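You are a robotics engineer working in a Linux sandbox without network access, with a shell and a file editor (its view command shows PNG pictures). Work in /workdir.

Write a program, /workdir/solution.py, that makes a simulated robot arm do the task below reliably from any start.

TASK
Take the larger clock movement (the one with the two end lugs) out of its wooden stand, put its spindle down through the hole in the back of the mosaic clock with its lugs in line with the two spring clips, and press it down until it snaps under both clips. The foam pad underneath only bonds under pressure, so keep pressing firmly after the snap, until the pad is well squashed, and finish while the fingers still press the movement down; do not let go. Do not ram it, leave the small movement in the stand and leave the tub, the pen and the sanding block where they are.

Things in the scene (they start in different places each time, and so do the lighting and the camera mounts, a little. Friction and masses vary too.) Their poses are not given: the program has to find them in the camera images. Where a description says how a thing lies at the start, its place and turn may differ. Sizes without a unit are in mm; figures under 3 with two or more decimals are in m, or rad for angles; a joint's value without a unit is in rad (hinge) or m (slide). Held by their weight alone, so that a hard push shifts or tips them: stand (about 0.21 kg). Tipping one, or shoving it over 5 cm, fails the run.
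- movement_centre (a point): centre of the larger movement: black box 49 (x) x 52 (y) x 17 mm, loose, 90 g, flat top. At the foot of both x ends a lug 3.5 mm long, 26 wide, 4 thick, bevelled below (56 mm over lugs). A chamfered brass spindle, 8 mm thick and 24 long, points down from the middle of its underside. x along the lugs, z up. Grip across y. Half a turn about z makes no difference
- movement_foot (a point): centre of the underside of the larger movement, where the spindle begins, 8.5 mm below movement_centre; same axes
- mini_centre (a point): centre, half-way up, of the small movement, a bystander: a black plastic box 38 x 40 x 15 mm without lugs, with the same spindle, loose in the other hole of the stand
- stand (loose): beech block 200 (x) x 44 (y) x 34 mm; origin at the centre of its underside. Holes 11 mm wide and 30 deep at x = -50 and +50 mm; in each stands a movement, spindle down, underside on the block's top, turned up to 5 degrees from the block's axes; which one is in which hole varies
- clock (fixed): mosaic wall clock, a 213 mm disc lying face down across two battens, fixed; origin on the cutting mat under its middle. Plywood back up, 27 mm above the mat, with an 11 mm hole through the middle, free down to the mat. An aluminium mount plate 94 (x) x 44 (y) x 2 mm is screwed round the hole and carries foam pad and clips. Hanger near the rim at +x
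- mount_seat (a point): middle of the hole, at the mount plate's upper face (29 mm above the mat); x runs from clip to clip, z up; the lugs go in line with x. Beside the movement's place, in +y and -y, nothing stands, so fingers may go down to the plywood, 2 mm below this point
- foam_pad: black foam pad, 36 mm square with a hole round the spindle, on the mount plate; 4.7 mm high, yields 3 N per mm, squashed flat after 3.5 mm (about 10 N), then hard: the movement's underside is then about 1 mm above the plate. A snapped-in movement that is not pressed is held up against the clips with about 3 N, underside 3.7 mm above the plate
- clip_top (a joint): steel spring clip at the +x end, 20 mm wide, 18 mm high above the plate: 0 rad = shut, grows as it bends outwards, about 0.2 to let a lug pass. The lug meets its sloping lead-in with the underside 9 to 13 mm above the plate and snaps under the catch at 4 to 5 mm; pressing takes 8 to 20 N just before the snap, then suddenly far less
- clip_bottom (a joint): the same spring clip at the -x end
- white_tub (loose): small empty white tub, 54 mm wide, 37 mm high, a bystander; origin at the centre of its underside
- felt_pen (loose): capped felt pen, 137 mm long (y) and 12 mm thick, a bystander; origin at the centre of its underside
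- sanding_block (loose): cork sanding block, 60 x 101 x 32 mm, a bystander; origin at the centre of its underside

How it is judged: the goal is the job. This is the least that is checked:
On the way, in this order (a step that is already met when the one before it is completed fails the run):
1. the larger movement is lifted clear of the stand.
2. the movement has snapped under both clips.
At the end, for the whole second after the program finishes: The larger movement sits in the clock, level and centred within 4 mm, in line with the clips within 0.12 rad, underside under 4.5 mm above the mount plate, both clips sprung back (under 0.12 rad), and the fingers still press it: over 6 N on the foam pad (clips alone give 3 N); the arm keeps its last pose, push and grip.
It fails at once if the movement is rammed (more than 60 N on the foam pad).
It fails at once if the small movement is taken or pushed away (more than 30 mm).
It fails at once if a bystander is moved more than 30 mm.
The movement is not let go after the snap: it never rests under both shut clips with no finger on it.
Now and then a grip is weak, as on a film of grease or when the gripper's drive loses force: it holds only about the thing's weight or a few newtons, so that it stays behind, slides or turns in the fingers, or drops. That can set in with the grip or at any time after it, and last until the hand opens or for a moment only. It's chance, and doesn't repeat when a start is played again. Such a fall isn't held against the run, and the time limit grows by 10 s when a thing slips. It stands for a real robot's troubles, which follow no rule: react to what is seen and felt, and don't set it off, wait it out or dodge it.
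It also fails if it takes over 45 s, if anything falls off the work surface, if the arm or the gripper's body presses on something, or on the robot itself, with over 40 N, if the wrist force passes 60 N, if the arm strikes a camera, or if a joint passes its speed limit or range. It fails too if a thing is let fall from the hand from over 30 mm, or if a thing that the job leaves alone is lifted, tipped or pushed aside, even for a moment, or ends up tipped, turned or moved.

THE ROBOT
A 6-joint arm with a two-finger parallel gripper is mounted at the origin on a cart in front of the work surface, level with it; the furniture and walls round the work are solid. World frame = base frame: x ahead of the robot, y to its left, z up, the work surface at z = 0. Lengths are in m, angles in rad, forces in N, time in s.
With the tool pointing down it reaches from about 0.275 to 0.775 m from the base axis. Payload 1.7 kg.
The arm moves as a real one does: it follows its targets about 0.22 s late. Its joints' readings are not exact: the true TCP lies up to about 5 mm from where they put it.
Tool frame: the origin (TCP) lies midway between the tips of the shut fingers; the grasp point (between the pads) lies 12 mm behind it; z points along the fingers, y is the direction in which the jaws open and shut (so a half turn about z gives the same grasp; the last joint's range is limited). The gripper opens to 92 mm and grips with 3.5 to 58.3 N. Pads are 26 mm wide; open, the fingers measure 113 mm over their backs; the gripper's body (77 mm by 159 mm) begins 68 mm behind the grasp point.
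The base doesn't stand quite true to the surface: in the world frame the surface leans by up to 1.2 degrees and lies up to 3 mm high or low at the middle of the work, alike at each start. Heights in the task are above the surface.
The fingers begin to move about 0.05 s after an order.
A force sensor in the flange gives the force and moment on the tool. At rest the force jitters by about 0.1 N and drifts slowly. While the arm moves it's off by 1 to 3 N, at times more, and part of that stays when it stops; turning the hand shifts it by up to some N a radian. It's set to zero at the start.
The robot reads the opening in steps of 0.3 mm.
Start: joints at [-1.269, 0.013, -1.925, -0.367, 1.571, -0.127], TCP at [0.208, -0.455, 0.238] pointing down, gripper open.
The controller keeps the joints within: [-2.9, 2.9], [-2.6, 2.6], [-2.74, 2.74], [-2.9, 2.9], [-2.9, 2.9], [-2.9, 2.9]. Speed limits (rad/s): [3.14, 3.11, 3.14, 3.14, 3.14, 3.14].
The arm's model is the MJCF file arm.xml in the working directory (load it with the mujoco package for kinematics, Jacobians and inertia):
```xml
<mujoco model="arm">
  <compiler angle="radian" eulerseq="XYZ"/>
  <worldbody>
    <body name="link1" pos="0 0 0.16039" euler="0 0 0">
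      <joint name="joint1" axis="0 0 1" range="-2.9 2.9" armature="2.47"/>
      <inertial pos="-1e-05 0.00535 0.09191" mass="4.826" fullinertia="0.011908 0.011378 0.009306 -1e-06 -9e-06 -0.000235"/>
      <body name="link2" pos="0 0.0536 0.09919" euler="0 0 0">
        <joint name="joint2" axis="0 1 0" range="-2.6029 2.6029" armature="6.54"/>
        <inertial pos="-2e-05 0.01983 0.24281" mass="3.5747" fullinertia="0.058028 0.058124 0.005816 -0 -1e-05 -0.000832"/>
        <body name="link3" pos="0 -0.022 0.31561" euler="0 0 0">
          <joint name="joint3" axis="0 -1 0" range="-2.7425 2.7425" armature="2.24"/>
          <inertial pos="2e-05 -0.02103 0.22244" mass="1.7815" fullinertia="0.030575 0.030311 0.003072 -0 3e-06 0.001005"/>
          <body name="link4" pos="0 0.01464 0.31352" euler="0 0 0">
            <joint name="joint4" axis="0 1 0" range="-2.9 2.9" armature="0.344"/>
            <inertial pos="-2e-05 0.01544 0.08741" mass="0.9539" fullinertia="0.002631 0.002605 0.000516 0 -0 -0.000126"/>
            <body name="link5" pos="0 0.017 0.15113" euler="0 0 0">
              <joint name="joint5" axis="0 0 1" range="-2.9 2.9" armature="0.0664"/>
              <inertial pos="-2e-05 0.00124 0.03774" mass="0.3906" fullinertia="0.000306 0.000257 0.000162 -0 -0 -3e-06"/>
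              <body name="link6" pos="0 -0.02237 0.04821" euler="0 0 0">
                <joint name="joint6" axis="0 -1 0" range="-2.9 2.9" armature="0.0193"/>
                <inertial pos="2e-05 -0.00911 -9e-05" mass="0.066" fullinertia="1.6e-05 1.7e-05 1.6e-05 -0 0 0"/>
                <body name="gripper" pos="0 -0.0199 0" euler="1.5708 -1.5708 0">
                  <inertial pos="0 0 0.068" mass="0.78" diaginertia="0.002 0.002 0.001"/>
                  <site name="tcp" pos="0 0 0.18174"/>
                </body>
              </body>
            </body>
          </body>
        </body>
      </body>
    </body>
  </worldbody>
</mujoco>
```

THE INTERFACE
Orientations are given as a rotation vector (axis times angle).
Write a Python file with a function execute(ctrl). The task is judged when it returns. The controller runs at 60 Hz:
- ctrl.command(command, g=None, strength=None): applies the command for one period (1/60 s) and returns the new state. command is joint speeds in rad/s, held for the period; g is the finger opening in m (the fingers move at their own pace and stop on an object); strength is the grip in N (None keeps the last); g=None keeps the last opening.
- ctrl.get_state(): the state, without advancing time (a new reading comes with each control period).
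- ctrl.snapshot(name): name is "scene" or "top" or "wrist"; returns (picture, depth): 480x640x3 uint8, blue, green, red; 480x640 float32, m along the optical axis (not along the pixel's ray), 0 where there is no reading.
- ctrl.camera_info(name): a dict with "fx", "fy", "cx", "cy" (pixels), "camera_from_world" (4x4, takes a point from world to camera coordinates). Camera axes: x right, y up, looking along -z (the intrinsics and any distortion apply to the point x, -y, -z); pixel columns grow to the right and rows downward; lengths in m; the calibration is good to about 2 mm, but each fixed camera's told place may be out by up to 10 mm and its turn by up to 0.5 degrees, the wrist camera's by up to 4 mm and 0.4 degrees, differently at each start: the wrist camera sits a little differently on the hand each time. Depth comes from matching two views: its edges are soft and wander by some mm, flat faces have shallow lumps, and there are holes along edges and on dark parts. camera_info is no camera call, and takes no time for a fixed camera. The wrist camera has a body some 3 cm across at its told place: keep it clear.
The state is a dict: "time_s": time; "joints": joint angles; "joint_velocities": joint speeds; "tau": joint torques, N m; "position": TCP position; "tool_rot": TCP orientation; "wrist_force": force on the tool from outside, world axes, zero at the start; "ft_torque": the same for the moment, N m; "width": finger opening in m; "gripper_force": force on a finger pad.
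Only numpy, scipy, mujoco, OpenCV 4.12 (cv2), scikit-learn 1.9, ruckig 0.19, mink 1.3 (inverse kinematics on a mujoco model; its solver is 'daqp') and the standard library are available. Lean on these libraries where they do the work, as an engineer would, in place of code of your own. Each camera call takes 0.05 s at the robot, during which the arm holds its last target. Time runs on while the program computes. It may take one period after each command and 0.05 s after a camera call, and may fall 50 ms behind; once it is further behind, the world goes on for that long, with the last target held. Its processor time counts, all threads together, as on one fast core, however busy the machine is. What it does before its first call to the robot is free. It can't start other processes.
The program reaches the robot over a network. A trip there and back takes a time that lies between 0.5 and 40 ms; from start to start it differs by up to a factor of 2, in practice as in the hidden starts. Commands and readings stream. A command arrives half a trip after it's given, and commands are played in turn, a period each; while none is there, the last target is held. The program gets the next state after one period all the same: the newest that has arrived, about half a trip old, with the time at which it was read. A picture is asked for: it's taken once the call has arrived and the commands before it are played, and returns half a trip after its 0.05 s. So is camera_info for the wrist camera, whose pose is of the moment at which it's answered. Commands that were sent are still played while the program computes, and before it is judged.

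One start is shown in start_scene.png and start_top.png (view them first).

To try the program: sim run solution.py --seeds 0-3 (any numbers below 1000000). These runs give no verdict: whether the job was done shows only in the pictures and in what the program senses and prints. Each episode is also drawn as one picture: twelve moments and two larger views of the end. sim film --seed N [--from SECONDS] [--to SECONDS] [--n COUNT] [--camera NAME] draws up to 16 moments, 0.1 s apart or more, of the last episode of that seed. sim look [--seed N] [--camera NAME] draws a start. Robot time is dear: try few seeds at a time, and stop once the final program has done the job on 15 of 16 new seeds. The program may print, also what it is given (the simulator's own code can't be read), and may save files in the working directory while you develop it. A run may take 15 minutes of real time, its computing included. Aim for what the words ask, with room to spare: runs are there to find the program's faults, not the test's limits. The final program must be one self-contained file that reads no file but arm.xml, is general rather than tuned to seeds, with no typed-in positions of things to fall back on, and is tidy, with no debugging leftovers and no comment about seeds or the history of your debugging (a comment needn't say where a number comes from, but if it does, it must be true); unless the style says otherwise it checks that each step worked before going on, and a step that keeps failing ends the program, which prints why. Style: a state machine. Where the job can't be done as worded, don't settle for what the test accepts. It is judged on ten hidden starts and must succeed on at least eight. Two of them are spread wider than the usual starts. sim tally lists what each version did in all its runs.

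View /workdir/start_scene.png

View /workdir/start_top.png

```bash
cd /workdir; ls -la; cat arm.xml; sim --help; sim run --help; sim look --help; sim film --help; nproc
```

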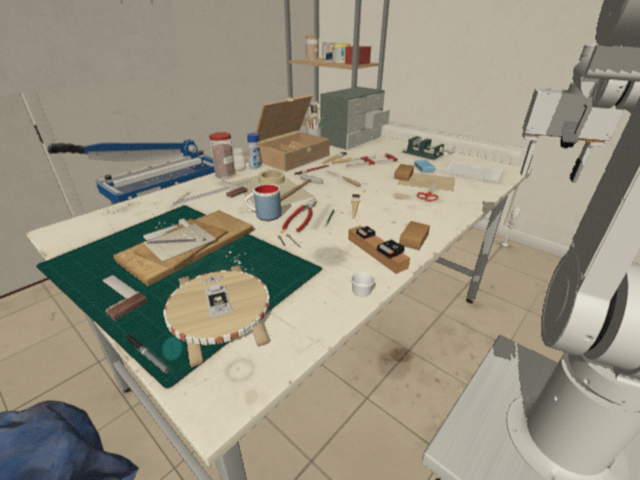

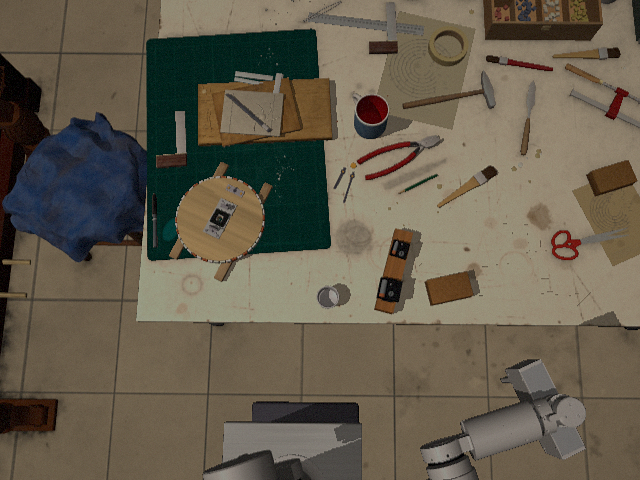

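```text
total 980
drwxr-xr-x  3 agent agent   4096 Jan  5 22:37 .
drwxr-xr-x 23 root  root    4096 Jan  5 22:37 ..
-rw-r--r--  1 agent agent   2080 Jan  1  1970 arm.xml
drwxr-xr-x  2 agent agent   4096 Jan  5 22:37 pics
-rw-r--r--  1 agent agent 469697 Jan  1  1970 start_scene.png
-rw-r--r--  1 agent agent 513916 Jan  1  1970 start_top.png
<mujoco model="arm">
  <compiler angle="radian" eulerseq="XYZ"/>
  <worldbody>
    <body name="link1" pos="0 0 0.16039" euler="0 0 0">
      <joint name="joint1" axis="0 0 1" range="-2.9 2.9" armature="2.47"/>
      <inertial pos="-1e-05 0.00535 0.09191" mass="4.826" fullinertia="0.011908 0.011378 0.009306 -1e-06 -9e-06 -0.000235"/>
      <body name="link2" pos="0 0.0536 0.09919" euler="0 0 0">
        <joint name="joint2" axis="0 1 0" range="-2.6029 2.6029" armature="6.54"/>
        <inertial pos="-2e-05 0.01983 0.24281" mass="3.5747" fullinertia="0.058028 0.058124 0.005816 -0 -1e-05 -0.000832"/>
        <body name="link3" pos="0 -0.022 0.31561" euler="0 0 0">
          <joint name="joint3" axis="0 -1 0" range="-2.7425 2.7425" armature="2.24"/>
          <inertial pos="2e-05 -0.02103 0.22244" mass="1.7815" fullinertia="0.030575 0.030311 0.003072 -0 3e-06 0.001005"/>
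          <body name="link4" pos="0 0.01464 0.31352" euler="0 0 0">
            <joint name="joint4" axis="0 1 0" range="-2.9 2.9" armature="0.344"/>
            <inertial pos="-2e-05 0.01544 0.08741" mass="0.9539" fullinertia="0.002631 0.002605 0.000516 0 -0 -0.000126"/>
            <body name="link5" pos="0 0.017 0.15113" euler="0 0 0">
              <joint name="joint5" axis="0 0 1" range="-2.9 2.9" armature="0.0664"/>
              <inertial pos="-2e-05 0.00124 0.03774" mass="0.3906" fullinertia="0.000306 0.000257 0.000162 -0 -0 -3e-06"/>
              <body name="link6" pos="0 -0.02237 0.04821" euler="0 0 0">
                <joint name="joint6" axis="0 -1 0" range="-2.9 2.9" armature="0.0193"/>
                <inertial pos="2e-05 -0.00911 -9e-05" mass="0.066" fullinertia="1.6e-05 1.7e-05 1.6e-05 -0 0 0"/>
                <body name="gripper" pos="0 -0.0199 0" euler="1.5708 -1.5708 0">
                  <inertial pos="0 0 0.068" mass="0.78" diaginertia="0.002 0.002 0.001"/>
                  <site name="tcp" pos="0 0 0.18174"/>
                </body>
              </body>
            </body>
          </body>
        </body>
      </body>
    </body>
  </worldbody>
</mujoco>usage: sim [-h] {run,look,film,tally} ...

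positional arguments:
  {run,look,film,tally}

options:
  -h, --help            show this help message and exit
usage: sim run [-h] [--seeds SEEDS] [--film] program

positional arguments:
  program

options:
  -h, --help     show this help message and exit
  --seeds SEEDS
  --film
usage: sim look [-h] [--seed SEED] [--camera CAMERA]

options:
  -h, --help       show this help message and exit
  --seed SEED
  --camera CAMERA
usage: sim film [-h] [--seed SEED] [--from START] [--to STOP] [--n N]
                [--camera CAMERA]

options:
  -h, --help       show this help message and exit
  --seed SEED
  --from START
  --to STOP
  --n N
  --camera CAMERA
4
```

```bash
cd /workdir; for s in 1 2 3 4 5 6; do sim look --seed $s --camera top; done; sim look --seed 1 --camera wrist; ls pics; sim tally; python3 -c "import matplotlib; print('mpl')"
```

```text
picture: /workdir/pics/look_1.png
picture: /workdir/pics/look_2.png
picture: /workdir/pics/look_3.png
picture: /workdir/pics/look_4.png
picture: /workdir/pics/look_5.png
picture: /workdir/pics/look_6.png
picture: /workdir/pics/look_7.png
look_1.png
look_2.png
look_3.png
look_4.png
look_5.png
look_6.png
look_7.png
no runs yet
Traceback (most recent call last):
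  File "<string>", line 1, in <module>
    import matplotlib; print('mpl')
    ^^^^^^^^^^^^^^^^^
ModuleNotFoundError: No module named 'matplotlib'
```

```bash
cd /workdir; python3 -c "
import cv2,numpy as np
im=[cv2.imread(f'pics/look_{i}.png') for i in range(1,8)]
print([i.shape for i in im])
cv2.imwrite('m.png',np.vstack([np.hstack(im[0:3]),np.hstack(im[3:6])]))"
```

View /workdir/m.png

View /workdir/pics/look_7.png

```text
[(480, 640, 3), (480, 640, 3), (480, 640, 3), (480, 640, 3), (480, 640, 3), (480, 640, 3), (480, 640, 3)]
```

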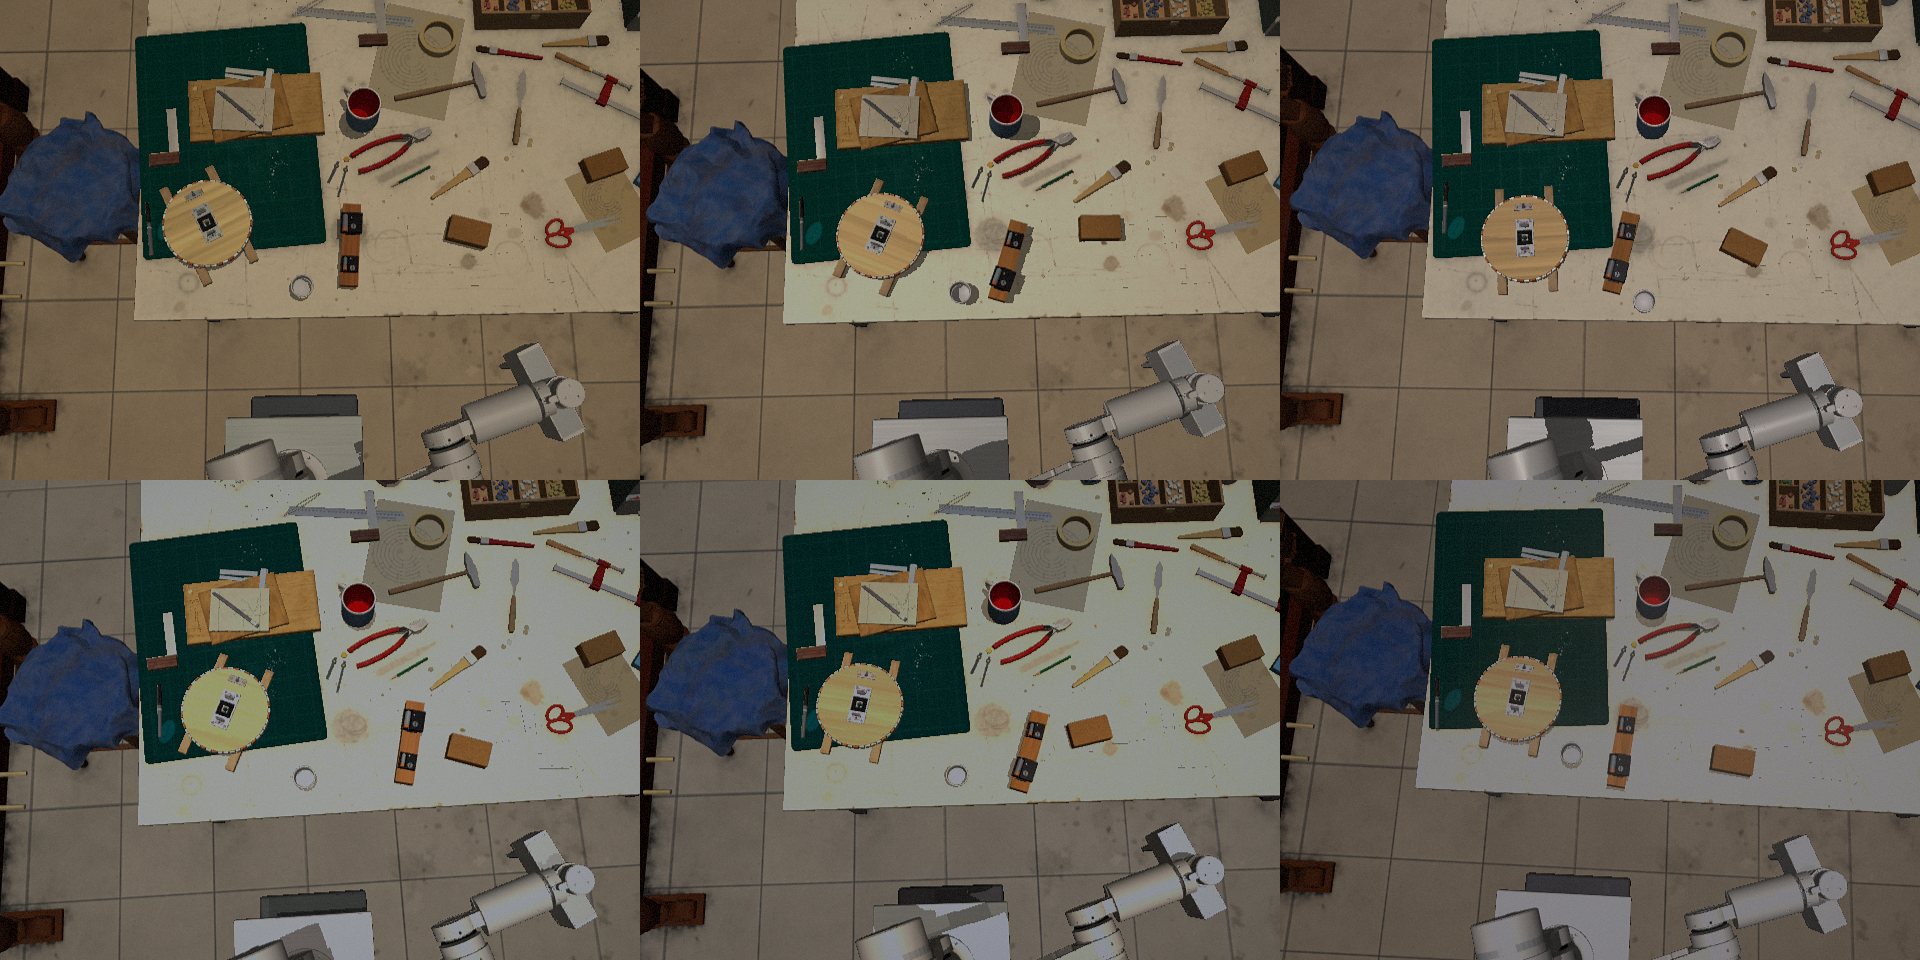

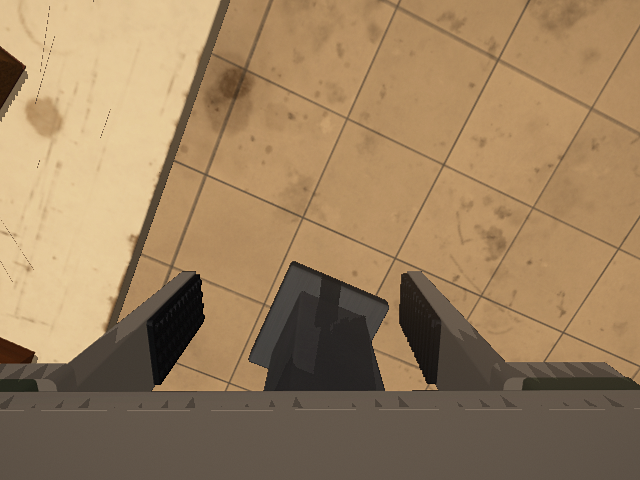

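```bash
cd /workdir; mkdir -p data; cat > probe0.py <<'E'
import numpy as np, pickle, time
def execute(ctrl):
    d={}
    for n in ("top","scene","wrist"):
        d[n]=(ctrl.snapshot(n),ctrl.camera_info(n))
        print(n,d[n][1])
    d['top2']=(ctrl.snapshot('top'),ctrl.camera_info('top'))
    d['state']=ctrl.get_state(); print(d['state'])
    pickle.dump(d,open(f'data/p0_{time.time_ns()}.pkl','wb'))
E
sim run probe0.py --seeds 0-2; ls data; sim tally
```

```text
seed 0: ran (1.51 s)
  peaks (forces smoothed over 0.04 s; joint_speed as a share of its limit): {'wrist_N': 0.03, 'joint_speed': 0.0}
  printed:
    top {'fx': 604.7882948410335, 'fy': 604.7882948410335, 'cx': 331.5358303750315, 'cy': 245.75111414712228, 'camera_from_world': array([[-0.00637095, -0.9999725 , -0.00379515, -0.06937786],
           [ 0.97376358, -0.00706721,  0.2274523 , -0.5709981 ],
           [-0.22747286, -0.00224649,  0.97378183, -1.3624363 ],
           [ 0.        ,  0.        ,  0.        ,  1.        ]])}
    scene {'fx': 354.5738476889328, 'fy': 354.5738476889328, 'cx': 318.5010842911381, 'cy': 246.3090320916915, 'camera_from_world': array([[-0.76681775, -0.64094207, -0.03440636,  0.3453484 ],
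           [ 0.33287502, -0.4429365 ,  0.8324671 , -0.26939523],
           [-0.54880302,  0.62689754,  0.55300518, -0.53132663],
           [ 0.        ,  0.        ,  0.        ,  1.        ]])}
    wrist {'fx': 365.8618419298575, 'fy': 365.8618419298575, 'cx': 320.60153690206204, 'cy': 238.60147207064452, 'camera_from_world': array([[-9.09362946e-01, -4.16003255e-01,  5.69856293e-04,
            -5.38691794e-03],
           [ 4.04157128e-01, -8.83790804e-01, -2.35734661e-01,
            -4.54356703e-01],
           [ 9.85700200e-02, -2.14138054e-01,  9.71817290e-01,
            -5.21885286e-01],
           [ 0.00000000e+00,  0.00000000e+00,  0.00000000e+00,
             1.00000000e+00]])}
    {'time_s': 0.2083, 'joints': array([-1.26877996,  0.0132989 , -1.92600519, -0.36716334,  1.57079429,
           -0.12675016]), 'joint_velocities': array([ 1.86868042e-03,  9.58373571e-04, -6.17785569e-04, -7.95440536e-05,
            1.78108253e-03, -2.98878082e-04]), 'tau': array([-1.83901386e-01, -1.81939637e+01,  1.60075523e+01, -3.16077628e+00,
           -9.36769609e-03, -2.22739183e-03]), 'position': array([ 0.20782353, -0.45446118,  0.23794693]), 'tool_rot': array([-2.64246220e+00,  1.69752126e+00,  1.61986801e-03]), 'wrist_force': array([-0.01157229,  0.03156165,  0.09507842]), 'ft_torque': array([ 0.00269509, -0.00144689, -0.00039028]), 'gripper_force': 0.0, 'width': 0.09204}
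seed 1: ran (1.51 s)
  peaks (forces smoothed over 0.04 s; joint_speed as a share of its limit): {'wrist_N': 0.03, 'joint_speed': 0.0}
  printed:
    top {'fx': 604.7882948410335, 'fy': 604.7882948410335, 'cx': 331.5358303750315, 'cy': 245.75111414712228, 'camera_from_world': array([[-1.87803064e-02, -9.99810237e-01, -5.17591505e-03,
            -7.35860166e-02],
           [ 9.78380911e-01, -1.94436778e-02,  2.05894966e-01,
            -5.35292159e-01],
           [-2.05956534e-01, -1.19724593e-03,  9.78560408e-01,
            -1.36806496e+00],
           [ 0.00000000e+00,  0.00000000e+00,  0.00000000e+00,
             1.00000000e+00]])}
    scene {'fx': 354.5738476889328, 'fy': 354.5738476889328, 'cx': 318.5010842911381, 'cy': 246.3090320916915, 'camera_from_world': array([[-0.73187915, -0.68119976, -0.01788255,  0.37832773],
           [ 0.36590545, -0.4149954 ,  0.83300181, -0.28162915],
           [-0.57486181,  0.60311334,  0.55298119, -0.5203442 ],
           [ 0.        ,  0.        ,  0.        ,  1.        ]])}
    wrist {'fx': 365.8618419298575, 'fy': 365.8618419298575, 'cx': 320.60153690206204, 'cy': 238.60147207064452, 'camera_from_world': array([[-9.09363051e-01, -4.16003024e-01,  5.69977717e-04,
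            -5.38874755e-03],
           [ 4.04156905e-01, -8.83790978e-01, -2.35734389e-01,
            -4.54355358e-01],
           [ 9.85699601e-02, -2.14137783e-01,  9.71817356e-01,
            -5.21890281e-01],
           [ 0.00000000e+00,  0.00000000e+00,  0.00000000e+00,
             1.00000000e+00]])}
    {'time_s': 0.2083, 'joints': array([-1.26880888,  0.01330795, -1.92601527, -0.36720342,  1.5708281 ,
           -0.12679425]), 'joint_velocities': array([-0.00160726, -0.00114575,  0.00206874, -0.00184176, -0.00029418,
            0.00034567]), 'tau': array([-1.76582417e-01, -1.82014625e+01,  1.60103300e+01, -3.17021910e+00,
           -1.00170899e-02, -4.12415555e-03]), 'position': array([ 0.20781923, -0.45447009,  0.23794548]), 'tool_rot': array([-2.64246458e+00,  1.69749452e+00,  1.56047152e-03]), 'wrist_force': array([-0.16607383,  0.02638794, -0.05968196]), 'ft_torque': array([ 0.01530499, -0.00404572,  0.00598287]), 'gripper_force': 0.0, 'width': 0.09204}
seed 2: ran (1.51 s)
  peaks (forces smoothed over 0.04 s; joint_speed as a share of its limit): {'wrist_N': 0.03, 'joint_speed': 0.0}
  printed:
    top {'fx': 604.7882948410335, 'fy': 604.7882948410335, 'cx': 331.5358303750315, 'cy': 245.75111414712228, 'camera_from_world': array([[-0.02545261, -0.99957857, -0.01395845, -0.06862872],
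           [ 0.97404692, -0.02793909,  0.22461524, -0.55948483],
           [-0.22491057, -0.00787914,  0.97434755, -1.39275943],
           [ 0.        ,  0.        ,  0.        ,  1.        ]])}
    scene {'fx': 354.5738476889328, 'fy': 354.5738476889328, 'cx': 318.5010842911381, 'cy': 246.3090320916915, 'camera_from_world': array([[-0.74251623, -0.66971343, -0.01239226,  0.34221717],
           [ 0.36666528, -0.42186801,  0.82920682, -0.27932567],
           [-0.56055884,  0.61115572,  0.55880451, -0.53450223],
           [ 0.        ,  0.        ,  0.        ,  1.        ]])}
    wrist {'fx': 365.8618419298575, 'fy': 365.8618419298575, 'cx': 320.60153690206204, 'cy': 238.60147207064452, 'camera_from_world': array([[-9.09363051e-01, -4.16003024e-01,  5.69977717e-04,
            -5.39341460e-03],
           [ 4.04156905e-01, -8.83790978e-01, -2.35734389e-01,
            -4.54347998e-01],
           [ 9.85699601e-02, -2.14137783e-01,  9.71817356e-01,
            -5.21895837e-01],
           [ 0.00000000e+00,  0.00000000e+00,  0.00000000e+00,
             1.00000000e+00]])}
    {'time_s': 0.2083, 'joints': array([-1.26878906,  0.01328025, -1.92597157, -0.36722259,  1.5707798 ,
           -0.12679887]), 'joint_velocities': array([-0.00038406, -0.00015188,  0.00024842, -0.00165056, -0.00035677,
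            0.00149066]), 'tau': array([-1.61642157e-01, -1.81946565e+01,  1.60055417e+01, -3.16156588e+00,
           -2.63351137e-03, -6.51578069e-03]), 'position': array([ 0.20782374, -0.45448793,  0.2379845 ]), 'tool_rot': array([-2.64256548e+00,  1.69751367e+00,  1.50028501e-03]), 'wrist_force': array([ 0.00135772, -0.05040852, -0.00348452]), 'ft_torque': array([ 0.00271877, -0.00363082, -0.00666957]), 'gripper_force': 0.0, 'width': 0.09204}
3 run
p0_1799213677185612772.pkl
p0_1799213677265776658.pkl
p0_1799213677386068485.pkl
version 1, probe0.py: 3 runs, on seeds 0-2; peak wrist force 0 N, highest fall 0 mm, largest shift of a thing to be left alone 0 mm
The program as it stands hasn't run.
```

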